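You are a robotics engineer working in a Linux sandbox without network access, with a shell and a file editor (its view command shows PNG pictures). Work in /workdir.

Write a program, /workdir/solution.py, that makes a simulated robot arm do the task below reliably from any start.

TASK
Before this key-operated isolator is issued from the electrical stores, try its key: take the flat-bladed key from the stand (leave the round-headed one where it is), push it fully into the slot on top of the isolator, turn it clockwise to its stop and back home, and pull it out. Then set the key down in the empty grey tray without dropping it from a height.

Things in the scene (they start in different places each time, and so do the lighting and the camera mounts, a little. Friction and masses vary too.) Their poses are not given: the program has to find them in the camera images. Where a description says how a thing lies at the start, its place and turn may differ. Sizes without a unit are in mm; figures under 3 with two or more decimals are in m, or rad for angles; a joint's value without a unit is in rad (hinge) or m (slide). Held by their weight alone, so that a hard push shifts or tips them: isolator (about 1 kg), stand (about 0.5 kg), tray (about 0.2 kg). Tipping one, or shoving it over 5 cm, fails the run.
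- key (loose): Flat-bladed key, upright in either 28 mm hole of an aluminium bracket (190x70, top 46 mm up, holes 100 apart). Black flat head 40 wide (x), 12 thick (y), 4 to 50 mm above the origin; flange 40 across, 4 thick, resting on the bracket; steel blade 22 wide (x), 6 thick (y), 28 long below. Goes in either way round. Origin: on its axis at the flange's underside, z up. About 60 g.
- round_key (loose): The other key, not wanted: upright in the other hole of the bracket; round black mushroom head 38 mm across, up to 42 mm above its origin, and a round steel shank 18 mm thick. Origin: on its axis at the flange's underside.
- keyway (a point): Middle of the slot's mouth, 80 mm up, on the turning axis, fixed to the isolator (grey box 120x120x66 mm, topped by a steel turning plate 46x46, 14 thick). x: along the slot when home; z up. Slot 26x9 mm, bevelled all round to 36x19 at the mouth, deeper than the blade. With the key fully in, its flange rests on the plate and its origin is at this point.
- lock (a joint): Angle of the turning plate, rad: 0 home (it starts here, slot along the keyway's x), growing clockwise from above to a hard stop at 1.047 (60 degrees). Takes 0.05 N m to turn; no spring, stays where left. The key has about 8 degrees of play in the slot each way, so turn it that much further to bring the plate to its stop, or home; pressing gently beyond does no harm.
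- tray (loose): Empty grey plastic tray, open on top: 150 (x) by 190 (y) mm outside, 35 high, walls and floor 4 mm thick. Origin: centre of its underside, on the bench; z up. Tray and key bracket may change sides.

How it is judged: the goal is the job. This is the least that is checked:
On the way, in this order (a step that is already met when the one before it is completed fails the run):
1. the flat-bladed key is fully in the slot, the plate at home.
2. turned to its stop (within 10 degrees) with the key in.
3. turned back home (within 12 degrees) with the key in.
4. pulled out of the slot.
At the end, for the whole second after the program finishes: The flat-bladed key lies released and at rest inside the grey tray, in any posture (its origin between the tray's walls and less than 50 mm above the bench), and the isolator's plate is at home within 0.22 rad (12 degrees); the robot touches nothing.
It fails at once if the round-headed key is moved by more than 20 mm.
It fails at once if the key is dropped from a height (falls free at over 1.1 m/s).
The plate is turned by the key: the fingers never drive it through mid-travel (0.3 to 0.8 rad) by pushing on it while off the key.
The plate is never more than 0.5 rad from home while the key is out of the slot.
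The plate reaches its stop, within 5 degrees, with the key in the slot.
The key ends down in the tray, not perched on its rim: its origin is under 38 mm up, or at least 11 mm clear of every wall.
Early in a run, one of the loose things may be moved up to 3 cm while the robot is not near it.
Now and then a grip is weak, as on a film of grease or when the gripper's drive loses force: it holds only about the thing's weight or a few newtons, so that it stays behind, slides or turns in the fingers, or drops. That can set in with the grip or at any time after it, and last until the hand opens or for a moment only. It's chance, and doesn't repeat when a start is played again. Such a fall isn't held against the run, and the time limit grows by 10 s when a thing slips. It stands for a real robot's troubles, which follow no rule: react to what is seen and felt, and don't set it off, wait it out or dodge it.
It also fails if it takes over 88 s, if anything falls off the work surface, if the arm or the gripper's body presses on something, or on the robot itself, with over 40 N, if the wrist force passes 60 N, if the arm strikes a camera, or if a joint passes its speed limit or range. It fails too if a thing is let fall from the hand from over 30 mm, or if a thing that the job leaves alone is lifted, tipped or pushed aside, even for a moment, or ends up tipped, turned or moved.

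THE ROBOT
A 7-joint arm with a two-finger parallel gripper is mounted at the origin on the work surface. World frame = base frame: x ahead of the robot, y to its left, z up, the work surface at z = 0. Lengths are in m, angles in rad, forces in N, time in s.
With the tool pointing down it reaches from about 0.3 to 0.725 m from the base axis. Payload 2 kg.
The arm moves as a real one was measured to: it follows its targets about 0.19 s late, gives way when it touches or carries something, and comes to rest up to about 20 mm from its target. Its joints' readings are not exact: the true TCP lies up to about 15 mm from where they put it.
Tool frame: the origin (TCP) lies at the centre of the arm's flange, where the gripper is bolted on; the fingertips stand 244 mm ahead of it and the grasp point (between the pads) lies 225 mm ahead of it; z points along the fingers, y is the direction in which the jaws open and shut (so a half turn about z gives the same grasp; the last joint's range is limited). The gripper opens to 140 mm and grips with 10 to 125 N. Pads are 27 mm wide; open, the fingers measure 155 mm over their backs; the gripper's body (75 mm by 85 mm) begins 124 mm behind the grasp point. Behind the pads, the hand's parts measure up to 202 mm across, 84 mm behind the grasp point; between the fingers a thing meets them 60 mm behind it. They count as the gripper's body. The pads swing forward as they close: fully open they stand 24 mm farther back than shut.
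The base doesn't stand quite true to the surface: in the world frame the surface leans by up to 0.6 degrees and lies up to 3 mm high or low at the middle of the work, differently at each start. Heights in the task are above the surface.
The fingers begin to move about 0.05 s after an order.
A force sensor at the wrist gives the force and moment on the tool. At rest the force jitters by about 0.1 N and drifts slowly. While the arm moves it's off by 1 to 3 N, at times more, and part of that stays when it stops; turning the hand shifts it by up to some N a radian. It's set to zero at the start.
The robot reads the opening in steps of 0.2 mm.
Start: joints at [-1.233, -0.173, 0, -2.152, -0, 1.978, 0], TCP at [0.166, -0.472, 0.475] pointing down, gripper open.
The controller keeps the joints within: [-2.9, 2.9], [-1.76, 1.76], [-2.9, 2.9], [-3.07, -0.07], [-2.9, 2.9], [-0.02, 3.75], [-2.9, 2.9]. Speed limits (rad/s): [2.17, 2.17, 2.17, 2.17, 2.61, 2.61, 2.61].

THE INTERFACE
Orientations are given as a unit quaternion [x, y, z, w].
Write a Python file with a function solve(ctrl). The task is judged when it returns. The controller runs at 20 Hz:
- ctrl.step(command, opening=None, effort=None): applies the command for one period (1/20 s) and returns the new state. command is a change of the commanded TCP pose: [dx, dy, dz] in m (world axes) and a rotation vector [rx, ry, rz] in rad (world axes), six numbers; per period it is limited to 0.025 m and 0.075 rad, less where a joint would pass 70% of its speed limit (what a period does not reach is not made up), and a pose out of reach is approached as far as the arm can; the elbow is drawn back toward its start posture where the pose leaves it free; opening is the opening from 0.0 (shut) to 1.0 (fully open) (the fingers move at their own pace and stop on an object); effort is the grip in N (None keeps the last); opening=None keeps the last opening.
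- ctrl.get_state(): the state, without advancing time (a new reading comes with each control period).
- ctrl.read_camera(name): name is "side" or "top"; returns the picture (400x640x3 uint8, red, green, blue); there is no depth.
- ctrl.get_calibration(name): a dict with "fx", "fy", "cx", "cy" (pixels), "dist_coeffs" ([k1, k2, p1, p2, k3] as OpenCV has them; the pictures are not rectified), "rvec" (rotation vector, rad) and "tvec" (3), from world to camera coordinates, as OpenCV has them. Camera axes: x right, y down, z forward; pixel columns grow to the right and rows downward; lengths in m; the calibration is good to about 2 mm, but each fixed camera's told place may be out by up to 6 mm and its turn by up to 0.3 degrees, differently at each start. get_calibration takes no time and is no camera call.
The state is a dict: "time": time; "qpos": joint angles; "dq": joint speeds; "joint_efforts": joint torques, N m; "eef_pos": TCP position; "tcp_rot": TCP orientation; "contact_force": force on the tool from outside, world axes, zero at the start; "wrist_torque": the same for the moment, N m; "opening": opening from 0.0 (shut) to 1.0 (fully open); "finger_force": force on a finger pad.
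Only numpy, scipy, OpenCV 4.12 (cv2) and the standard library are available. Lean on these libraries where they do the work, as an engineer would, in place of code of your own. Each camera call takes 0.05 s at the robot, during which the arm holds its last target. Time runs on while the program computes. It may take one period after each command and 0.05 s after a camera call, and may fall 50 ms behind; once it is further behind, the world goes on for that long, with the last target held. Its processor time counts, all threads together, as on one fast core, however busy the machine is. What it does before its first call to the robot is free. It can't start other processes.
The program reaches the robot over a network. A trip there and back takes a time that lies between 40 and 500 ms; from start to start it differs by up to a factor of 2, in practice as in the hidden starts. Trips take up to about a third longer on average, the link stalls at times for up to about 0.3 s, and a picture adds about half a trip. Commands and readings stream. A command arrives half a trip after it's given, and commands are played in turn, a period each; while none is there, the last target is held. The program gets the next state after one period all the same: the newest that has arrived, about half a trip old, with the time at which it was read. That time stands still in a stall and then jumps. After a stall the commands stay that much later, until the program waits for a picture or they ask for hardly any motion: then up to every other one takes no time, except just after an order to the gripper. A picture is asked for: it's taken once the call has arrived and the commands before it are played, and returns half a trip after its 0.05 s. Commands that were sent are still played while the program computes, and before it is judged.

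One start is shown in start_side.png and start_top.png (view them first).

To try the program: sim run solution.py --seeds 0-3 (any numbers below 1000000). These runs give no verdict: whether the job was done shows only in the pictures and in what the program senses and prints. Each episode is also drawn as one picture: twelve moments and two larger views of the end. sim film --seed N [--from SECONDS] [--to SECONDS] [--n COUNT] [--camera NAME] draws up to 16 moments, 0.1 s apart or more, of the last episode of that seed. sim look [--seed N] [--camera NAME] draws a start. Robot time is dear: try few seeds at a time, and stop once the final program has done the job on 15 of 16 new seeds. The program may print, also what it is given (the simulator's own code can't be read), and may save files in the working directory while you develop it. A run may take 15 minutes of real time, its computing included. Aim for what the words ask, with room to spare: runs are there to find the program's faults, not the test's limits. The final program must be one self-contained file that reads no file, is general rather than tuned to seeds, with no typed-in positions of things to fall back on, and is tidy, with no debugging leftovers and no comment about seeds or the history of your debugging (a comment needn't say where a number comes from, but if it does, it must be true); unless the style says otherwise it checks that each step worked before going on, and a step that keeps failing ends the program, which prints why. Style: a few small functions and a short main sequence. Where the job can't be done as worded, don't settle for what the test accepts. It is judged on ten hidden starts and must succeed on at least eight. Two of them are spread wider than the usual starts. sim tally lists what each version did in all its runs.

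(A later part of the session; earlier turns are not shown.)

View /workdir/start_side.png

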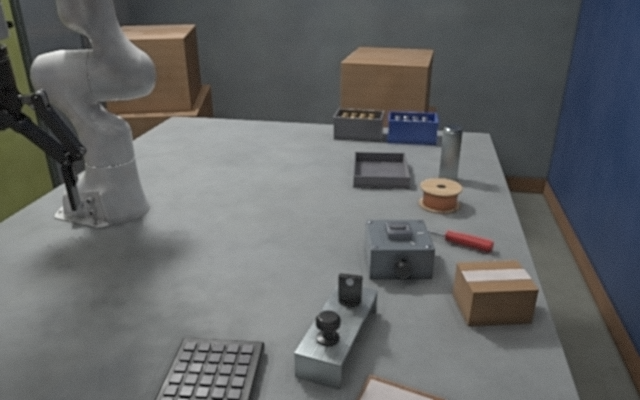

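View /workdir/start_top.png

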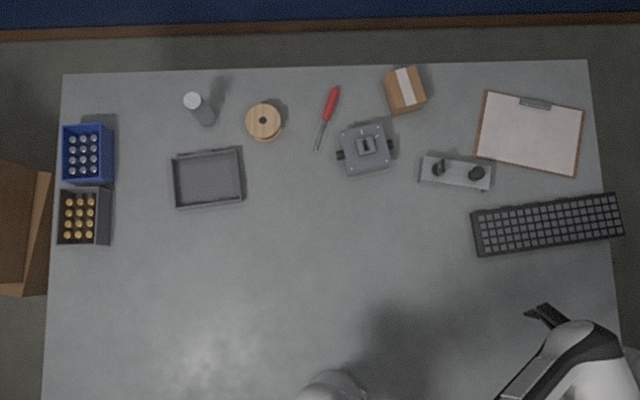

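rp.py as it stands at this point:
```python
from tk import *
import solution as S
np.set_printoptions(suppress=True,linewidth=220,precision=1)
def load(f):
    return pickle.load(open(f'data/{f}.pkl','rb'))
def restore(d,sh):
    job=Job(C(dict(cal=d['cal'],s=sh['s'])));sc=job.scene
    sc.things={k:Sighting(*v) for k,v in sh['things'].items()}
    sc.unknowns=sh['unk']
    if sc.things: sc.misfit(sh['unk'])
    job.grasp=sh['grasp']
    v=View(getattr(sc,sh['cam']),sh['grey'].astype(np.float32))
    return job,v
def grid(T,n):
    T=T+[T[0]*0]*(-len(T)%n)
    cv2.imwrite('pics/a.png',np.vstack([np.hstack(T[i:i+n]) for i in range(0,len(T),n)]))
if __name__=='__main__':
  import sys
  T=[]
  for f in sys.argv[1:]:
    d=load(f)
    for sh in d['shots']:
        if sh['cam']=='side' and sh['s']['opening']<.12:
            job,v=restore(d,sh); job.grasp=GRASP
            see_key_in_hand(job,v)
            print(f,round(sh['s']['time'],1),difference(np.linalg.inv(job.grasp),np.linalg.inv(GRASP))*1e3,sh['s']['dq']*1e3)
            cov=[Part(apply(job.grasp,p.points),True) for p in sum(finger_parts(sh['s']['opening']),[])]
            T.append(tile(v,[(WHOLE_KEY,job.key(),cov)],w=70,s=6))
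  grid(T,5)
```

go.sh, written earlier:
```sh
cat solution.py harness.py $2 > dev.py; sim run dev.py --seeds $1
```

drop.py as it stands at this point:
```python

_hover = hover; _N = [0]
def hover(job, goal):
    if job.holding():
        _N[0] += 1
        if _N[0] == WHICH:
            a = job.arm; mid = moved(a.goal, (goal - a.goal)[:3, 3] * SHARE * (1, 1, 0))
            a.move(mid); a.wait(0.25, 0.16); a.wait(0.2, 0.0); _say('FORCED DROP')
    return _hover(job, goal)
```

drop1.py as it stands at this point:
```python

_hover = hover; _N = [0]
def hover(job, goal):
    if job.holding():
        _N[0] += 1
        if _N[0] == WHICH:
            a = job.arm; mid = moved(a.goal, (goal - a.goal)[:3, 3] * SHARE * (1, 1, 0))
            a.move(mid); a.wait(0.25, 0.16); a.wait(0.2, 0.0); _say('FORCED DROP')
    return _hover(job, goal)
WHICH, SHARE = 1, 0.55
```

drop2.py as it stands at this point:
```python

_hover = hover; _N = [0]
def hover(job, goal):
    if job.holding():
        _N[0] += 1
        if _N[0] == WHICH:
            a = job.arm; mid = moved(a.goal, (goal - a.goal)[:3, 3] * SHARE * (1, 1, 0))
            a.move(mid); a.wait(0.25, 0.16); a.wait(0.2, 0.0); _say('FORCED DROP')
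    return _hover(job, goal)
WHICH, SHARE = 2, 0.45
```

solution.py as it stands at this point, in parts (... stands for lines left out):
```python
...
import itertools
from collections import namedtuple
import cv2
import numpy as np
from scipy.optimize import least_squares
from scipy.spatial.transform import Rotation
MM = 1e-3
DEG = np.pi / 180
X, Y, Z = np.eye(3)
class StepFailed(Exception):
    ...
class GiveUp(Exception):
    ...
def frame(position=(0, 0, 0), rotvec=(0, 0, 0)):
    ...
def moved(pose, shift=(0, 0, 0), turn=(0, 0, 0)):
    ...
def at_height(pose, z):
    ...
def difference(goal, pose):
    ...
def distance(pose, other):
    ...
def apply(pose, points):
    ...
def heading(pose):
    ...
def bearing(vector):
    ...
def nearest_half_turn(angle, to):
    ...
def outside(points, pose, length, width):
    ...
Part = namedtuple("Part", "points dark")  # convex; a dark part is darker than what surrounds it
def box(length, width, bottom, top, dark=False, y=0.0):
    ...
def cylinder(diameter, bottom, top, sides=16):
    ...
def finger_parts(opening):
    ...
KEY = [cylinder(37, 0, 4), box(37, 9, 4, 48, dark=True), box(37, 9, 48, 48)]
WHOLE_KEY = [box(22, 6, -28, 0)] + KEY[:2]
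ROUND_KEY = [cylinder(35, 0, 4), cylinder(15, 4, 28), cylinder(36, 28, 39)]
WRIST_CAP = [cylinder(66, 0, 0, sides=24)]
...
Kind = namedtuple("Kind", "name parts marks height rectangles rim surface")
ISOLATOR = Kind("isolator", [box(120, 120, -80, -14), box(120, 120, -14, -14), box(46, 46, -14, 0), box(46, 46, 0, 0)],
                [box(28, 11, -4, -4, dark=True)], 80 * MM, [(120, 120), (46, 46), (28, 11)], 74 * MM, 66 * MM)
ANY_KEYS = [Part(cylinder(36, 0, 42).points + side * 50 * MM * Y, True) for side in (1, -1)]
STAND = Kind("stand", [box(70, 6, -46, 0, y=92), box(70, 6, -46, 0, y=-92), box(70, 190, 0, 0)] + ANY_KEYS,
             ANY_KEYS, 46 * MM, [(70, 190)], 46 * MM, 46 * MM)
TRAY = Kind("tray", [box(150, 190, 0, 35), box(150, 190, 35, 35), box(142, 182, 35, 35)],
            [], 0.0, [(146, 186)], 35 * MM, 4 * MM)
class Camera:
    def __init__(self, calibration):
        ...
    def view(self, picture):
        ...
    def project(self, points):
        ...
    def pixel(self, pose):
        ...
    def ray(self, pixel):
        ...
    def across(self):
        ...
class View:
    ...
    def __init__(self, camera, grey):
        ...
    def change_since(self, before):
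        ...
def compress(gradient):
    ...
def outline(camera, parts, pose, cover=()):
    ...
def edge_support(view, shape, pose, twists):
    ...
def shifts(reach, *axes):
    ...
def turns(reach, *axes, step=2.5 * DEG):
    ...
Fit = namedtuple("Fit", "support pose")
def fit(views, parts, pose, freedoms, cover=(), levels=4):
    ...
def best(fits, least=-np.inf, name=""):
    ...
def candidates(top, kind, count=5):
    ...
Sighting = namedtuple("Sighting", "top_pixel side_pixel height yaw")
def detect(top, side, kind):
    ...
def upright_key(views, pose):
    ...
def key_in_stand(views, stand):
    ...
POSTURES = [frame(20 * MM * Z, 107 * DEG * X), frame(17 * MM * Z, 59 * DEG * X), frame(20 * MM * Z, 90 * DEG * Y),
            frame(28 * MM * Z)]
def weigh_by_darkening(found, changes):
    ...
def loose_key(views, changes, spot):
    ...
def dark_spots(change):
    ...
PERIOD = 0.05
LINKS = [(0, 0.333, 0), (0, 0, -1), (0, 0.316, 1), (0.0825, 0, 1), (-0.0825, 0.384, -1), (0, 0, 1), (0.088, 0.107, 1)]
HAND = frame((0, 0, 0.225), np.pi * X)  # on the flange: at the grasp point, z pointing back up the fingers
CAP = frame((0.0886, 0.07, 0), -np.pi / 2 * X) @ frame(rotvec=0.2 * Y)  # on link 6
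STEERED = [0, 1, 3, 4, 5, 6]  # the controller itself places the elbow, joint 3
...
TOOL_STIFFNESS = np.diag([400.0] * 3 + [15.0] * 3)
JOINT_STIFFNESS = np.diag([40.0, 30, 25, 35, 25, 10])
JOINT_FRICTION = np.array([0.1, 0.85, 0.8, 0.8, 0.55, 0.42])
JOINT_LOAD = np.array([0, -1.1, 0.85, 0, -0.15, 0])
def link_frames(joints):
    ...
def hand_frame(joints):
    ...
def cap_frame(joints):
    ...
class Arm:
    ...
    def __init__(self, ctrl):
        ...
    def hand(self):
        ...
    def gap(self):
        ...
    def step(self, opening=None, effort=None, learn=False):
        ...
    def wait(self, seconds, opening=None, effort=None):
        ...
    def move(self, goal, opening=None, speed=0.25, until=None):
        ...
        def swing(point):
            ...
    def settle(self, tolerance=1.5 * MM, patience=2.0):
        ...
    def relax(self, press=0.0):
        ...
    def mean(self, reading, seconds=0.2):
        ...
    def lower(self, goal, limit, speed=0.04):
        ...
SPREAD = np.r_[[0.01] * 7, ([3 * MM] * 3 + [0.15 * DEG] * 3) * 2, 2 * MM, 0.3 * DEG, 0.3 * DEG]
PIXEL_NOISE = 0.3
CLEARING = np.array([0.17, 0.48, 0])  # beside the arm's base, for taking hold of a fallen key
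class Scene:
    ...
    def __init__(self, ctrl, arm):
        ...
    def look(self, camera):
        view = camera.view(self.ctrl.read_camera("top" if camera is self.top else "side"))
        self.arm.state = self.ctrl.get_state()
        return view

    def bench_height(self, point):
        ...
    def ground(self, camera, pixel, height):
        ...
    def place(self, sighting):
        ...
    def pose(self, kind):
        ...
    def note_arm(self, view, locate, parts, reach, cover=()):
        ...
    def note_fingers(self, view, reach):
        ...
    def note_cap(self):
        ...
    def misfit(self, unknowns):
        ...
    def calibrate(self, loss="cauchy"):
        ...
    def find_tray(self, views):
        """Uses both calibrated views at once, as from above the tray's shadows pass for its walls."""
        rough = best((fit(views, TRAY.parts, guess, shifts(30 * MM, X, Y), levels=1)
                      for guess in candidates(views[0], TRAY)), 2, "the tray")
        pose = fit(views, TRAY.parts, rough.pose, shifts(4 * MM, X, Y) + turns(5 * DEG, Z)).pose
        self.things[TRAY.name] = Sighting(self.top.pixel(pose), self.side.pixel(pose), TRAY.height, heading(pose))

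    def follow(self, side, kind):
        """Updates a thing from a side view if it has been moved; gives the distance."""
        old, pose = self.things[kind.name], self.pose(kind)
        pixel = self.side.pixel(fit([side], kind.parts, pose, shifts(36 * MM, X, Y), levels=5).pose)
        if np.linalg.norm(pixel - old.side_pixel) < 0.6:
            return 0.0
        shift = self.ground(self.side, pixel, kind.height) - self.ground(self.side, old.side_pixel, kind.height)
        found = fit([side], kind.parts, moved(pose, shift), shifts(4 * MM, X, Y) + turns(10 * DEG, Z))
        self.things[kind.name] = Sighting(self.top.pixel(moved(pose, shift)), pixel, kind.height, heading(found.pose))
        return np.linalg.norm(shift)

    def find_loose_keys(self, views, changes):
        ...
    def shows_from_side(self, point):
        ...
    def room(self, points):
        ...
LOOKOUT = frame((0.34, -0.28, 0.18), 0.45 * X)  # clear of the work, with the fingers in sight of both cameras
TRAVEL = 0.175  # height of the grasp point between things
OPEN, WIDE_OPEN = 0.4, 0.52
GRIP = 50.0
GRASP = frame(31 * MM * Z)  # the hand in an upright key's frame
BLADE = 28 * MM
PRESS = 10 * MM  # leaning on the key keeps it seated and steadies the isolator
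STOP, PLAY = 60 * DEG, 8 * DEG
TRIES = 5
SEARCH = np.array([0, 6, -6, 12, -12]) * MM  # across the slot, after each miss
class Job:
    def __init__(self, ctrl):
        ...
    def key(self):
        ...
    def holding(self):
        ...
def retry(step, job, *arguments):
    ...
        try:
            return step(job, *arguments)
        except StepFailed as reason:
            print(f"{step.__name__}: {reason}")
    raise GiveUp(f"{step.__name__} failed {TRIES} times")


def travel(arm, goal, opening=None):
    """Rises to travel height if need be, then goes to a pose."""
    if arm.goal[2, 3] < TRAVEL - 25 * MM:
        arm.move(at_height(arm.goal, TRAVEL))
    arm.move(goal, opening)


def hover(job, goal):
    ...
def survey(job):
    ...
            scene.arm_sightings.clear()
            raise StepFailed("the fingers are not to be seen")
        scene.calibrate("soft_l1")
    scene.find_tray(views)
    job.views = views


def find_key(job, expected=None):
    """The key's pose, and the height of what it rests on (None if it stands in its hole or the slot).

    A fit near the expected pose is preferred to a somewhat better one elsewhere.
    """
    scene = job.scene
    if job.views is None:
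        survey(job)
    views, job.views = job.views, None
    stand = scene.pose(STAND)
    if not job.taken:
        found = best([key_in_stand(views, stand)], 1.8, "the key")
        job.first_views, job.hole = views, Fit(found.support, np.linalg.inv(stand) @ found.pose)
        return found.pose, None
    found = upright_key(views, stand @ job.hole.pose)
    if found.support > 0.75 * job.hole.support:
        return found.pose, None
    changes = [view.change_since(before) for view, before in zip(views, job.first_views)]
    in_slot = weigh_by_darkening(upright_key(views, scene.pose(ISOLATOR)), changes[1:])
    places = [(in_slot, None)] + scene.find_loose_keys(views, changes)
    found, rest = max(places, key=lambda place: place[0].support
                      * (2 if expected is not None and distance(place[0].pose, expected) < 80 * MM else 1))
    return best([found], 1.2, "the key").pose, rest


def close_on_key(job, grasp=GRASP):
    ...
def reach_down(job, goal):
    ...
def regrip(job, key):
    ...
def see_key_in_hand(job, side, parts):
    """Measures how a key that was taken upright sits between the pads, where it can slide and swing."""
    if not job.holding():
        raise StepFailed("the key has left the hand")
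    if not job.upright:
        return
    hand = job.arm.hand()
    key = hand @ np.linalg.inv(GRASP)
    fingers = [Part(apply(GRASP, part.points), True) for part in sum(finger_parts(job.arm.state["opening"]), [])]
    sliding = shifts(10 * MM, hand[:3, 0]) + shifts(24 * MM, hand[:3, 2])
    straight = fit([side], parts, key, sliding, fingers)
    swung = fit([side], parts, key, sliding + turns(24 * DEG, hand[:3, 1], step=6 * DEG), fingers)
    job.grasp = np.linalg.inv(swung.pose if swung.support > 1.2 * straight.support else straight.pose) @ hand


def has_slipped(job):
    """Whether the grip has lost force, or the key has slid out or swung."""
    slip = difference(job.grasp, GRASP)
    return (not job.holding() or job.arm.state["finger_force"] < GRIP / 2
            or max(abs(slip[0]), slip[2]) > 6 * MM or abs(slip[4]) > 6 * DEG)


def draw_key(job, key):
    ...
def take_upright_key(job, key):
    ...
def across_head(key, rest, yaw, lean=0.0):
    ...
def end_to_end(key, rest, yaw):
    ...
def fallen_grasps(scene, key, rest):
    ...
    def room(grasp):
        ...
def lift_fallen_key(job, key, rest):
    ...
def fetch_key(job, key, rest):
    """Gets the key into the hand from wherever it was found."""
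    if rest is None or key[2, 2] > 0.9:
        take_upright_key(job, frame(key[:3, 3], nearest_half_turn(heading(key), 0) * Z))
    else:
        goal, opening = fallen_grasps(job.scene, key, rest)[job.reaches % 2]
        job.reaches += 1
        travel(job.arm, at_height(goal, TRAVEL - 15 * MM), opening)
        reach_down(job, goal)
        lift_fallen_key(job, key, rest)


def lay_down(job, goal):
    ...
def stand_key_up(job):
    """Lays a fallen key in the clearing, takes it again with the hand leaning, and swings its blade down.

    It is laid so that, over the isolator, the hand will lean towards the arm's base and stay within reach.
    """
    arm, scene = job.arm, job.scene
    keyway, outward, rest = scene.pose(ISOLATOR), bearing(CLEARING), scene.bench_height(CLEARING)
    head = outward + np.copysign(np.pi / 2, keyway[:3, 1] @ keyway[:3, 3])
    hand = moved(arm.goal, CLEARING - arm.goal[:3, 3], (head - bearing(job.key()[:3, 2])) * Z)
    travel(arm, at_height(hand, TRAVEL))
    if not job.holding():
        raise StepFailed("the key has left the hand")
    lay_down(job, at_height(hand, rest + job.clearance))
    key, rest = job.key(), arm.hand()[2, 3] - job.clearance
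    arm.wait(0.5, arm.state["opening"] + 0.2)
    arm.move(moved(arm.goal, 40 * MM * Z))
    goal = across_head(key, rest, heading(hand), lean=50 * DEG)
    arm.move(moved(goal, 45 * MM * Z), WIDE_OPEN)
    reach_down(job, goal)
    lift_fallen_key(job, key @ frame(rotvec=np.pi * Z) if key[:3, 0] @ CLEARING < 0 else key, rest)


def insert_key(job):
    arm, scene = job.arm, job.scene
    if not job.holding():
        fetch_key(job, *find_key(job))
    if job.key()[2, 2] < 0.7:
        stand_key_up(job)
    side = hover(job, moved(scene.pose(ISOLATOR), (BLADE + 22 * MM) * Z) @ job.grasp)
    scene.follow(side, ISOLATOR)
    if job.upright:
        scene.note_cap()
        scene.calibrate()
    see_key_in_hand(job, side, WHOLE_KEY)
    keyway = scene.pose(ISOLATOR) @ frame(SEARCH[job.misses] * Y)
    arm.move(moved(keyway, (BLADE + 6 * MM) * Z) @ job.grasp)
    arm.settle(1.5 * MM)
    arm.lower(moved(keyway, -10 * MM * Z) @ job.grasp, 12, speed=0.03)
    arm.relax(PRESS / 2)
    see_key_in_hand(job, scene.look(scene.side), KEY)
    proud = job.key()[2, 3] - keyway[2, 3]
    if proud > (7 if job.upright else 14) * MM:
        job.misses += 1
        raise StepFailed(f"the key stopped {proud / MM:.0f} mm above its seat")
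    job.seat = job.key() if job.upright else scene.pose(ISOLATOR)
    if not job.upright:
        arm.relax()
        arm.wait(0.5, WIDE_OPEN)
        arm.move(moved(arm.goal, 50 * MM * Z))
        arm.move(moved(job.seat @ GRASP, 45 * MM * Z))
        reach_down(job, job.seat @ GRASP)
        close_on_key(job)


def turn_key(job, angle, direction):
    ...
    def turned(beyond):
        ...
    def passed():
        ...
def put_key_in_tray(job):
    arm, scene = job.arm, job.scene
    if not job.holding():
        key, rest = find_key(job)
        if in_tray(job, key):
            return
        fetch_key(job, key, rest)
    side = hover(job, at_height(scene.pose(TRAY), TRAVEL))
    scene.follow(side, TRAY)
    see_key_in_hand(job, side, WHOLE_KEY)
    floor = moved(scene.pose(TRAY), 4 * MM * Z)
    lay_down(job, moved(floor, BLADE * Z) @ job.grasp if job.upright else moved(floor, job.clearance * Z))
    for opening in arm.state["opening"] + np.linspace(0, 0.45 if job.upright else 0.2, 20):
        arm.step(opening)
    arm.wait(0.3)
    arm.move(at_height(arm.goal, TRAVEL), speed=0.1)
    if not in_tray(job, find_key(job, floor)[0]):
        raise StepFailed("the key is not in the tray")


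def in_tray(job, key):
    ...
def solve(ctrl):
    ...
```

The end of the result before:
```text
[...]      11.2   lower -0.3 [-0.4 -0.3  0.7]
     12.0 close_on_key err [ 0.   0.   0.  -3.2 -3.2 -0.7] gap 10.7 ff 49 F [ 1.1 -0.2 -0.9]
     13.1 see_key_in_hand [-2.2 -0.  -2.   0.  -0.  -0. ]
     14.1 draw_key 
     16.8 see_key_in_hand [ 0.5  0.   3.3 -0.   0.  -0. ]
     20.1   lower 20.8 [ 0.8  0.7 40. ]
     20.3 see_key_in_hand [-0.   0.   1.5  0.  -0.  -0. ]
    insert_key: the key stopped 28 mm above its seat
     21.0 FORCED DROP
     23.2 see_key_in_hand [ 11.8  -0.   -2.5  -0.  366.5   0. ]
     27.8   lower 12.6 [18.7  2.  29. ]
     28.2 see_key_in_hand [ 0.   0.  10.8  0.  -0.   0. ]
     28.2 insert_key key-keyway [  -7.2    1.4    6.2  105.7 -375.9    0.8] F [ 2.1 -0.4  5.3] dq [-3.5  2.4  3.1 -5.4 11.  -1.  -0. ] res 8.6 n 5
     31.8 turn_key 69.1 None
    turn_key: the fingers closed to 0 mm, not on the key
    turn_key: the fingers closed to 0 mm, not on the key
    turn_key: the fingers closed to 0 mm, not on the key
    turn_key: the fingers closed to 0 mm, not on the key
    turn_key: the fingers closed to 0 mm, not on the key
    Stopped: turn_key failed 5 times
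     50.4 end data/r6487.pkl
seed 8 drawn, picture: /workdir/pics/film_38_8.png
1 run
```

```bash
cd /workdir; cat > sh.py <<'E'
from rp import *
import sys
d=load(sys.argv[1]);T=[]
for i,sh in enumerate(d['shots'][:int(sys.argv[2])]):
    job,v=restore(d,d['shots'][max(i,2)] if i<2 else sh); sc=job.scene
    if i<2: job.arm.state=sh['s']; v=View(getattr(sc,sh['cam']),sh['grey'].astype(np.float32))
    q=sh['s']['qpos']+job.arm.offsets; pads,links=finger_parts(sh['s']['opening'])
    if sh['cam']=='top' and i>0:
        f=fit([v],WRIST_CAP,cap_frame(q),shifts(.012,*v.camera.across()));T.append(tile(v,[(WRIST_CAP,cap_frame(q))],w=90,s=4));p=cap_frame(q)
    else:
        f=fit([v],pads,hand_frame(q),shifts(.008,*v.camera.across()),links);T.append(tile(v,[(pads,hand_frame(q),links),(ISOLATOR.parts,sc.pose(ISOLATOR)),(STAND.parts,sc.pose(STAND))],w=90,s=4));p=hand_frame(q)
    print(i,sh['cam'],round(sh['s']['time'],1),round(f.support,1),v.camera.pixel(f.pose)-v.camera.pixel(p),sh['unk']*SPREAD*1e3)
job,v=restore(d,d['shots'][2]);sc=job.scene
for k in (ISOLATOR,STAND):
  for i in (0,1): T.append(tile(View((sc.top,sc.side)[i],d['shots'][i]['grey'].astype(np.float32)),[(k.parts+k.marks,sc.pose(k))],w=90,s=4))
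grid(T,5)
E
python3 sh.py r6487 10
```

View /workdir/pics/a.png

```text
0 top 2.6 5.9 [-0.3 -0.6] [0. 0. 0. 0. 0. 0. 0. 0. 0. 0. 0. 0. 0. 0. 0. 0. 0. 0. 0. 0. 0. 0.]
1 side 2.8 4.8 [-0.3  0. ] [0. 0. 0. 0. 0. 0. 0. 0. 0. 0. 0. 0. 0. 0. 0. 0. 0. 0. 0. 0. 0. 0.]
2 side 7.5 1.5 [-4.2  2.9] [-0.5  2.8 -0.6 -0.2 -0.4  2.4  0.  -1.5  1.3  2.2 -1.1 -2.3 -3.7  1.  -0.1 -2.3 -0.5  4.1  1.8 -0.2 -1.8 -1.1]
3 top 7.7 5.7 [ 3.4 -0.6] [-0.5  2.8 -0.6 -0.2 -0.4  2.4  0.  -1.5  1.3  2.2 -1.1 -2.3 -3.7  1.  -0.1 -2.3 -0.5  4.1  1.8 -0.2 -1.8 -1.1]
4 side 13.1 3.2 [-1.6  4.1] [-1.7  1.9  1.1 -6.1 11.3 -1.3  0.   1.   0.8  0.7  0.1 -0.1 -0.2  0.3  0.7  0.7 -1.4 -0.1  1.3 -0.4 -3.1 -2. ]
5 side 16.6 2.6 [2.1 4.3] [-1.7  1.9  1.1 -6.1 11.3 -1.3  0.   1.   0.8  0.7  0.1 -0.1 -0.2  0.3  0.7  0.7 -1.4 -0.1  1.3 -0.4 -3.1 -2. ]
6 top 16.8 5.1 [-0.3  0. ] [-1.7  1.9  1.1 -6.1 11.3 -1.3  0.   1.   0.8  0.7  0.1 -0.1 -0.2  0.3  0.7  0.7 -1.4 -0.1  1.3 -0.4 -3.1 -2. ]
7 side 20.3 2.8 [-2.2  4.3] [-3.5  2.4  3.1 -5.4 11.  -1.   0.   0.7  1.   0.8  0.1 -0.1  0.   0.3  0.6  0.8 -1.3 -0.1  1.3 -0.5 -3.1 -2. ]
8 side 23.0 2.4 [-1.2  1.5] [-3.5  2.4  3.1 -5.4 11.  -1.   0.   0.7  1.   0.8  0.1 -0.1  0.   0.3  0.6  0.8 -1.3 -0.1  1.3 -0.5 -3.1 -2. ]
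9 top 23.2 5.2 [0. 0.] [-3.5  2.4  3.1 -5.4 11.  -1.   0.   0.7  1.   0.8  0.1 -0.1  0.   0.3  0.6  0.8 -1.3 -0.1  1.3 -0.5 -3.1 -2. ]
```

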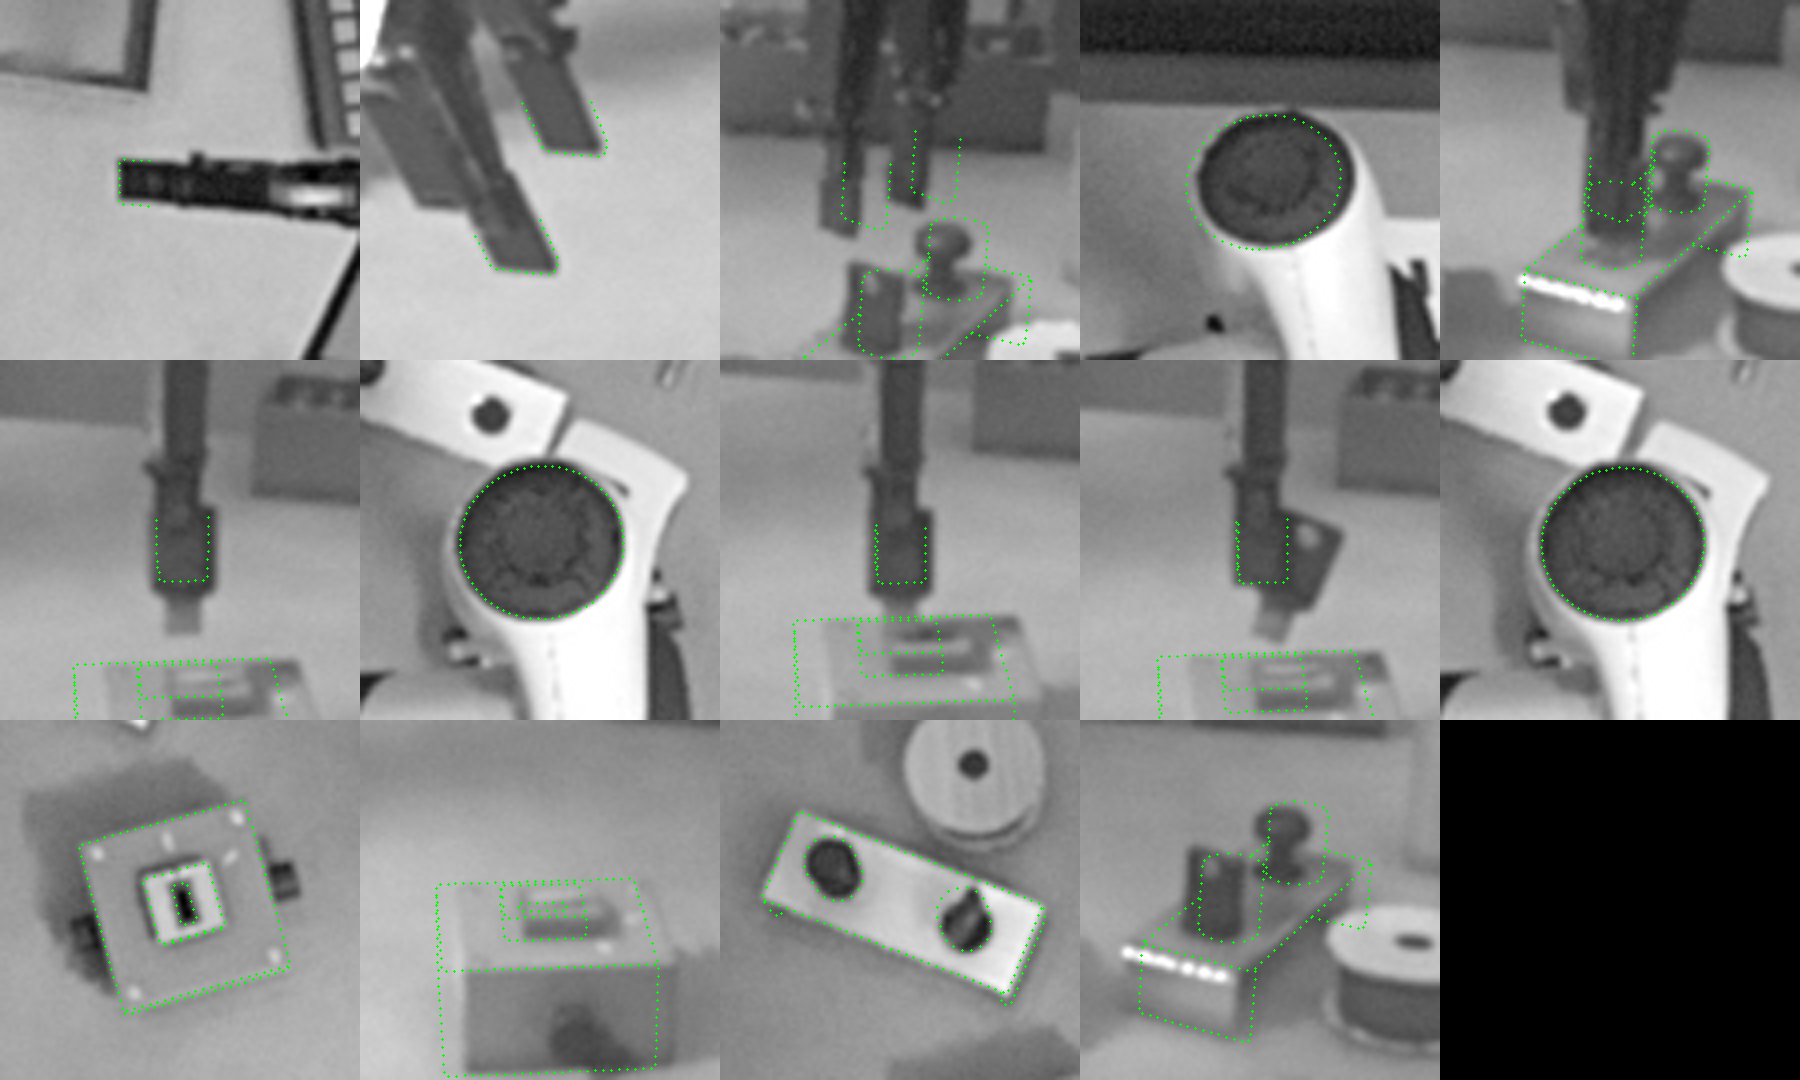

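```bash
cd /workdir; python3 - <<'E'
s=open('solution.py').read()
def rep(a,b):
    global s
    assert s.count(a)>=1,a
    s=s.replace(a,b)
def block(a,b,new):
    global s
    i=s.index(a);j=s.index(b,i+1);s=s[:i]+new+s[j:]
block('def travel(','def find_key','''def travel(job, goal, opening=None):
    """Rises to travel height if need be, then goes to a pose; stops if the key is lost on the way."""
    arm, carrying = job.arm, job.holding()
    if arm.goal[2, 3] < TRAVEL - 25 * MM:
        arm.move(at_height(arm.goal, TRAVEL))
    if arm.move(goal, opening, until=lambda: carrying and not job.holding()):
        raise StepFailed("the key has left the hand")


def hover(job, goal):
    """Goes to a pose and gives the side view of it."""
    travel(job, goal)
    job.arm.settle(5 * MM)
    return job.scene.look(job.scene.side)


def survey(job):
    """Finds the things from the lookout; the first time, it calibrates on the fingers too."""
    scene = job.scene
    travel(job, LOOKOUT, None if job.holding() else OPEN)
    job.arm.settle(10 * MM)
    views = [scene.look(scene.top), scene.look(scene.side)]
    things = {kind.name: detect(*views, kind) for kind in (ISOLATOR, STAND)}
    later = scene.look(scene.top)
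    for kind in (ISOLATOR, STAND):
        if scene.has_moved(views[0], later, kind, things[kind.name]):
            raise StepFailed(f"the {kind.name} moved between the pictures")
    scene.things.update(things)
    if not scene.arm_sightings:
        if not all([scene.note_fingers(view, 26 * MM) for view in views]):
            scene.arm_sightings.clear()
            raise StepFailed("the fingers are not to be seen")
        scene.calibrate("soft_l1")
    scene.find_tray(views)
    job.views = None if job.holding() else views


''')
rep('''        self.arm.state = self.ctrl.get_state()
        return view''','''        self.arm.state = self.ctrl.get_state()
        return view._with(self.arm.state)''') if 0 else None
rep('''    def follow(self, side, kind):''','''    def has_moved(self, top, later, kind, sighting):
        poses = [fit([view], kind.parts + kind.marks, self.place(sighting), shifts(30 * MM, X, Y)).pose
                 for view in (top, later)]
        return distance(*poses) > 2 * MM

    def follow(self, side, kind):''')
# the fingers must be noted with the joints of their own picture
rep('''    things = {kind.name: detect(*views, kind) for kind in (ISOLATOR, STAND)}
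    later = scene.look(scene.top)
''','''    later = scene.look(scene.top)
    things = {kind.name: detect(*views, kind) for kind in (ISOLATOR, STAND)}
''')
rep("travel(job.arm, at_height(goal","travel(job, at_height(goal")
rep('''    travel(arm, at_height(hand, TRAVEL))
    if not job.holding():
        raise StepFailed("the key has left the hand")
''','''    travel(job, at_height(hand, TRAVEL))
''')
rep("sliding = shifts(10 * MM, hand[:3, 0])","sliding = shifts(14 * MM, hand[:3, 0])");rep("turns(24 * DEG, hand","turns(30 * DEG, hand")
rep("max(abs(slip[0]), slip[2]) > 6 * MM","max(abs(slip[0]) - 2 * MM, slip[2]) > 5 * MM")
block('    see_key_in_hand(job, scene.look(scene.side), KEY)\n    proud','    job.seat =','''    felt = job.key()
    see_key_in_hand(job, scene.look(scene.side), KEY)
    proud = max(felt[2, 3], job.key()[2, 3]) - keyway[2, 3]
    if proud > (7 if job.upright else 14) * MM:
        job.misses += 1
        survey(job)
        raise StepFailed(f"the key stopped {proud / MM:.0f} mm above its seat")
''')
rep('''    if not in_tray(job, find_key(job, floor)[0]):''','''    if arm.state["time"] > LAST_LOOK:
        print("No time is left to look at the key in the tray.")
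    elif not in_tray(job, find_key(job, floor)[0]):''')
rep("TRIES = 5\n","LAST_LOOK = 79.0  # s; a look from the lookout begun later could overrun the time limit\nTRIES = 5\n")
open('solution.py','w').write(s)
E
cat > drop.py <<'E'

_hover = hover; _N = [0]
def hover(job, goal):
    if job.holding() and not _N[0] and (job.seat is not None) == (WHICH == 2):
        _N[0] = 1
        a = job.arm; mid = moved(a.goal, (goal - a.goal)[:3, 3] * SHARE * (1, 1, 0))
        a.move(mid); a.wait(0.25, 0.16); a.wait(0.6, 0.0); _say('FORCED DROP')
        raise StepFailed("forced")
    return _hover(job, goal)
E
(cat drop.py; echo "WHICH, SHARE = 1, 0.55") > drop1.py; (cat drop.py; echo "WHICH, SHARE = 2, 0.45") > drop2.py
sed -i 's/^_err = .*/_err = lambda j: f"gap {j.arm.gap()*1e3:.1f} ff {j.arm.state[chr(102)+'"'inger_force'"']:.0f}"/' harness.py
sh go.sh 8-9 drop2.py; sh go.sh 10-11 drop1.py
```

```text
seed 8: ran (87.01 s, 7.77 s of it while the program computed)
  peaks (forces smoothed over 0.04 s; joint_speed as a share of its limit): {'wrist_N': 17.28, 'joint_speed': 0.53}
  printed:
    survey: the isolator moved between the pictures
      5.0 survey [[0.5, 0.06], [0.68, 0.17], [0.48, -0.22]]
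      5.0 find_key [655.2 119.9  45.3] axis [ 0.  0. 10.] x [ 8. -6.  0.] rest None
     12.7   lower -0.4 [-0.  -2.3  0.2]
     13.5 close_on_key gap 10.7 ff 51
     14.5 see_key_in_hand [ 2.5  0.   1.8 -0.   0.   0. ]
     15.5 draw_key 
     18.1 see_key_in_hand [ 4.2 -0.   2.5 -0.  -0.  -0. ]
     22.1   lower 7.5 [ 1.4 -0.9 11.7]
     22.3 see_key_in_hand [ 4.   0.   3.5  0.  -0.  -0. ]
     22.3 insert_key key-keyway [ 1.3 -1.   2.7  0.3 -4.6 -1.9] F [0.3 0.3 6.9] dq [-3.2  4.8  6.8 -5.8 10.6 -9.8 -0. ] res 1.0 n 5
     26.1 turn_key 70.8 None
     29.9 turn_key -10.2 None
     30.8 see_key_in_hand [ 4.   0.   3.5 -0.   0.  -0. ]
     31.4 draw_key 
     33.1 FORCED DROP
    put_key_in_tray: forced
     35.9 survey [[0.5, 0.07], [0.68, 0.17], [0.48, -0.21]]
     35.9 find_key [528.4 -84.2  19.7] axis [ 8.3 -5.6  0. ] x [  0.  -0. -10.] rest -0.00026065788835448467
     42.6   lower 16.7 [ 0.1 -1.3 28.1]
    put_key_in_tray: the fingers met something on the way down to the key
     46.8 survey [[0.5, 0.07], [0.68, 0.17], [0.48, -0.21]]
     46.8 find_key [531.3 -77.   16.7] axis [ 2.1 -8.3  5.2] x [9.7 2.5 0. ] rest -0.000254817571074914
     52.3   lower -0.3 [-1.6 -0.1  0.4]
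     53.2 close_on_key gap 37.2 ff 54
     54.2 lift_fallen_key 
     56.1   moved tray 42.9 [14.8 -9.7] 1.9
     56.1 see_key_in_hand [   1.6    9.1   30.6 1027.9   -2.9    2.6]
     59.7   lower 3.9 [ 0.8 -1.3  8.4]
     65.5 survey [[0.5, 0.07], [0.68, 0.17], [0.44, -0.28]]
     65.5 find_key [ 509.6 -167.5   19.9] axis [ 8.8 -3.9 -2.9] x [4.  9.2 0. ] rest -8.916293361248273e-05
    put_key_in_tray: the key is not in the tray
     68.3 survey [[0.5, 0.07], [0.68, 0.17], [0.44, -0.28]]
     68.3 find_key [ 509.6 -167.5   19.9] axis [ 8.8 -3.9 -2.9] x [4.  9.2 0. ] rest -8.916293361248273e-05
     75.0   lower 0.1 [-1.   0.7  1.2]
     75.6 close_on_key gap 76.6 ff 51
     76.7 lift_fallen_key 
     79.1   moved tray 3.9 [-1.2  1.2] 0.0
     79.1 see_key_in_hand [  -0.2    9.3   32.8 1863.2    2.1    0.7]
     82.8   lower 7.6 [ 0.1  0.7 11.5]
    No time is left to look at the key in the tray.
     85.6 put_key_in_tray 
    Done: the key turned the plate to its stop and back, and is in the tray.
     85.6 end data/r6487.pkl
seed 9: ran (57.6 s, 4.77 s of it while the program computed)
  peaks (forces smoothed over 0.04 s; joint_speed as a share of its limit): {'wrist_N': 8.55, 'joint_speed': 0.43}
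  printed:
    survey: the isolator moved between the pictures
      4.7 survey [[0.65, -0.04], [0.61, 0.18], [0.5, -0.25]]
      4.7 find_key [627.3 137.7  45.8] axis [ 0.  0. 10.] x [9.4 3.4 0. ] rest None
     13.9   lower -0.2 [-0.5 -0.3  0.4]
     14.6 close_on_key gap 10.5 ff 50
     15.4 see_key_in_hand [-0.5  0.  -1.  -0.   0.   0. ]
     16.4 draw_key 
     18.6 see_key_in_hand [-0.5  0.  -3.8  0.   0.   0. ]
     22.2   lower 3.0 [1.2 0.3 7.1]
     22.4 see_key_in_hand [-0.8 -0.   0.  -0.  -0.  -0. ]
     22.4 insert_key key-keyway [ 1.1  0.2  0.8  0.9 -4.4  5. ] F [-1.3  1.4  2.3] dq [ 3.7  7.4  4.8 -2.8 13.2 -8.7 -0. ] res 0.3 n 5
     26.2 turn_key 71.3 None
     30.2 turn_key -11.8 None
     31.1 see_key_in_hand [-0.3 -0.  -0.8  0.   0.  -0. ]
     31.7 draw_key 
     33.4 FORCED DROP
    put_key_in_tray: forced
     36.1 survey [[0.65, -0.03], [0.61, 0.19], [0.5, -0.25]]
     36.1 find_key [ 592.3 -117.8   19.3] axis [ 2.5 -9.7  0. ] x [  0.  -0. -10.] rest -0.000668876227545176
     42.5   lower -0.0 [-2.3 -0.1  1.6]
     43.2 close_on_key gap 76.4 ff 52
     44.2 lift_fallen_key 
     46.5 see_key_in_hand [    2.2    10.5    32.4  1206.2  1209.4 -1202.9]
     49.8   lower 5.6 [ 1.   0.7 12.5]
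     55.0 survey [[0.65, -0.03], [0.61, 0.19], [0.5, -0.25]]
     55.0 find_key [ 486.9 -232.    23.4] axis [-4.  -8.7 -2.9] x [ 9.1 -4.2  0. ] rest 0.0033996333635636505
     55.0 put_key_in_tray 
    Done: the key turned the plate to its stop and back, and is in the tray.
     55.0 end data/r21573.pkl
seed 8 drawn, picture: /workdir/pics/film_40_8.png
seed 9 drawn, picture: /workdir/pics/film_40_9.png
2 run
seed 10: stopped at 98.01 s: out of time (98.01 s, 3.58 s of it while the program computed)
  peaks (forces smoothed over 0.04 s; joint_speed as a share of its limit): {'wrist_N': 16.71, 'joint_speed': 0.5}
  printed:
      3.3 survey [[0.51, -0.08], [0.43, -0.26], [0.54, 0.22]]
      3.3 find_key [ 429.3 -306.6   46.2] axis [ 0.  0. 10.] x [ 9.6 -2.7  0. ] rest None
     11.9   lower 0.2 [-3.   1.9  2.2]
     12.7 close_on_key gap 10.5 ff 50
     13.6 see_key_in_hand [ 4.2  0.  -2.   0.   0.  -0. ]
     14.6 draw_key 
     16.3 FORCED DROP
    insert_key: forced
     19.1 survey [[0.51, -0.08], [0.43, -0.26], [0.53, 0.23]]
     19.1 find_key [ 524.7 -218.3   20.6] axis [ 9.1 -2.9 -2.9] x [3.  9.5 0. ] rest 0.0005585527878923108
     24.7   lower 0.2 [-1.4 -0.2  1.3]
     25.4 close_on_key gap 37.6 ff 50
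     26.3 lift_fallen_key 
     34.0   lower 7.9 [ 1.   2.6 15.4]
     39.9   lower 0.7 [ 0.8 -1.7 -1. ]
     40.9 close_on_key gap 39.7 ff 5
     41.8 lift_fallen_key 
     41.8 stand_key_up 
    insert_key: the key has left the hand
     47.9 survey [[0.51, -0.08], [0.43, -0.26], [0.53, 0.23]]
     47.9 find_key [150.5 478.2  21.5] axis [-9.5  0.6 -2.9] x [ -0.7 -10.    0. ] rest 0.0014542913282983433
     56.5   lower -0.5 [-0.1 -3.1  1.4]
     57.3 close_on_key gap 73.9 ff 53
     58.3 lift_fallen_key 
     62.3   lower 8.4 [ 1.1  1.6 11.8]
     69.3   lower 4.3 [ 0.3 -1.5  2.9]
     70.1 close_on_key gap 37.4 ff 50
     71.1 lift_fallen_key 
     71.1 stand_key_up 
     76.4   moved isolator 2.9 [ 0.4 -0.6] 0.9
     76.4 see_key_in_hand [  -17.9    -1.      0.6  -778.5   785.4 -1443.2]
     80.0   lower 9.6 [ 3.1  1.3 12.6]
     80.2 see_key_in_hand [  -17.9    -1.      0.6  -778.5   785.4 -1443.2]
     87.5   lower 0.2 [ 0.6  3.6 -3.2]
     88.2 close_on_key gap 10.7 ff 52
     88.2 insert_key key-keyway [ 0.6  3.7 -2.7 -7.3 16.  15.5] F [ 0.  -0.5 -0.4] dq [ 1.9  3.4  2.1 -7.1 12.9 -4.6 -0. ] res 0.8 n 4
     92.5 turn_key 72.7 None
     96.3 turn_key -11.8 None
     97.2 see_key_in_hand [ 0.   0.  -5.7  0.  -0.  -0. ]
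    draw_key: the key slips in the fingers
seed 11: stopped at 88.00 s: out of time (88.0 s, 5.04 s of it while the program computed)
  peaks (forces smoothed over 0.04 s; joint_speed as a share of its limit): {'wrist_N': 16.2, 'joint_speed': 0.7}
  printed:
      3.0 survey [[0.51, 0.05], [0.58, 0.33], [0.45, -0.18]]
      3.0 find_key [561.3 285.8  45.5] axis [ 0.  0. 10.] x [ 9.7 -2.3  0. ] rest None
     11.8   lower -0.0 [0.1 0.7 1. ]
     12.4 close_on_key gap 10.7 ff 50
     13.2 see_key_in_hand [ 1.5  0.  -0.5  0.  -0.   0. ]
     14.3 draw_key 
     16.1 FORCED DROP
    insert_key: forced
     19.3 survey [[0.52, 0.03], [0.58, 0.34], [0.45, -0.18]]
     19.3 find_key [522.6 129.3  26.6] axis [ 0.  0. 10.] x [10.   0.4  0. ] rest -0.0013879341569294906
     26.2   lower 16.3 [ 0.9 -0.1 23.9]
    insert_key: the fingers met something on the way down to the key
     30.1 survey [[0.52, 0.03], [0.58, 0.34], [0.46, -0.18]]
     30.1 find_key [536.3 143.1  18.6] axis [-3.9 -8.7 -2.9] x [ 9.1 -4.1  0. ] rest -0.001418389527123462
     36.3   lower -0.2 [-1.5 -0.3 -0.1]
     37.0 close_on_key gap 37.6 ff 50
     38.0 lift_fallen_key 
     44.9   lower 8.1 [2.  0.4 9.4]
     50.7   lower -0.6 [ 0.3 -1.8 -1.5]
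     51.4 close_on_key gap 37.2 ff 51
     52.4 lift_fallen_key 
     52.4 stand_key_up 
     58.0 see_key_in_hand [  19.9    1.4    2.4 -788.7 -778.5 1417.1]
     62.5   lower 0.4 [ 2.6  4.2 39.7]
     62.7 see_key_in_hand [  19.9    1.4    2.4 -788.7 -778.5 1417.1]
     69.1 survey [[0.52, 0.03], [0.58, 0.34], [0.46, -0.18]]
    insert_key: the key stopped 30 mm above its seat
     77.1   lower -0.1 [ 15.9 -99.2  48. ]
     83.1   lower -0.5 [  6.8 -37.    9.6]
    insert_key: the fingers closed to 0 mm, not on the key
seed 10 drawn, picture: /workdir/pics/film_42_10.png
seed 11 drawn, picture: /workdir/pics/film_42_11.png
2 run
```

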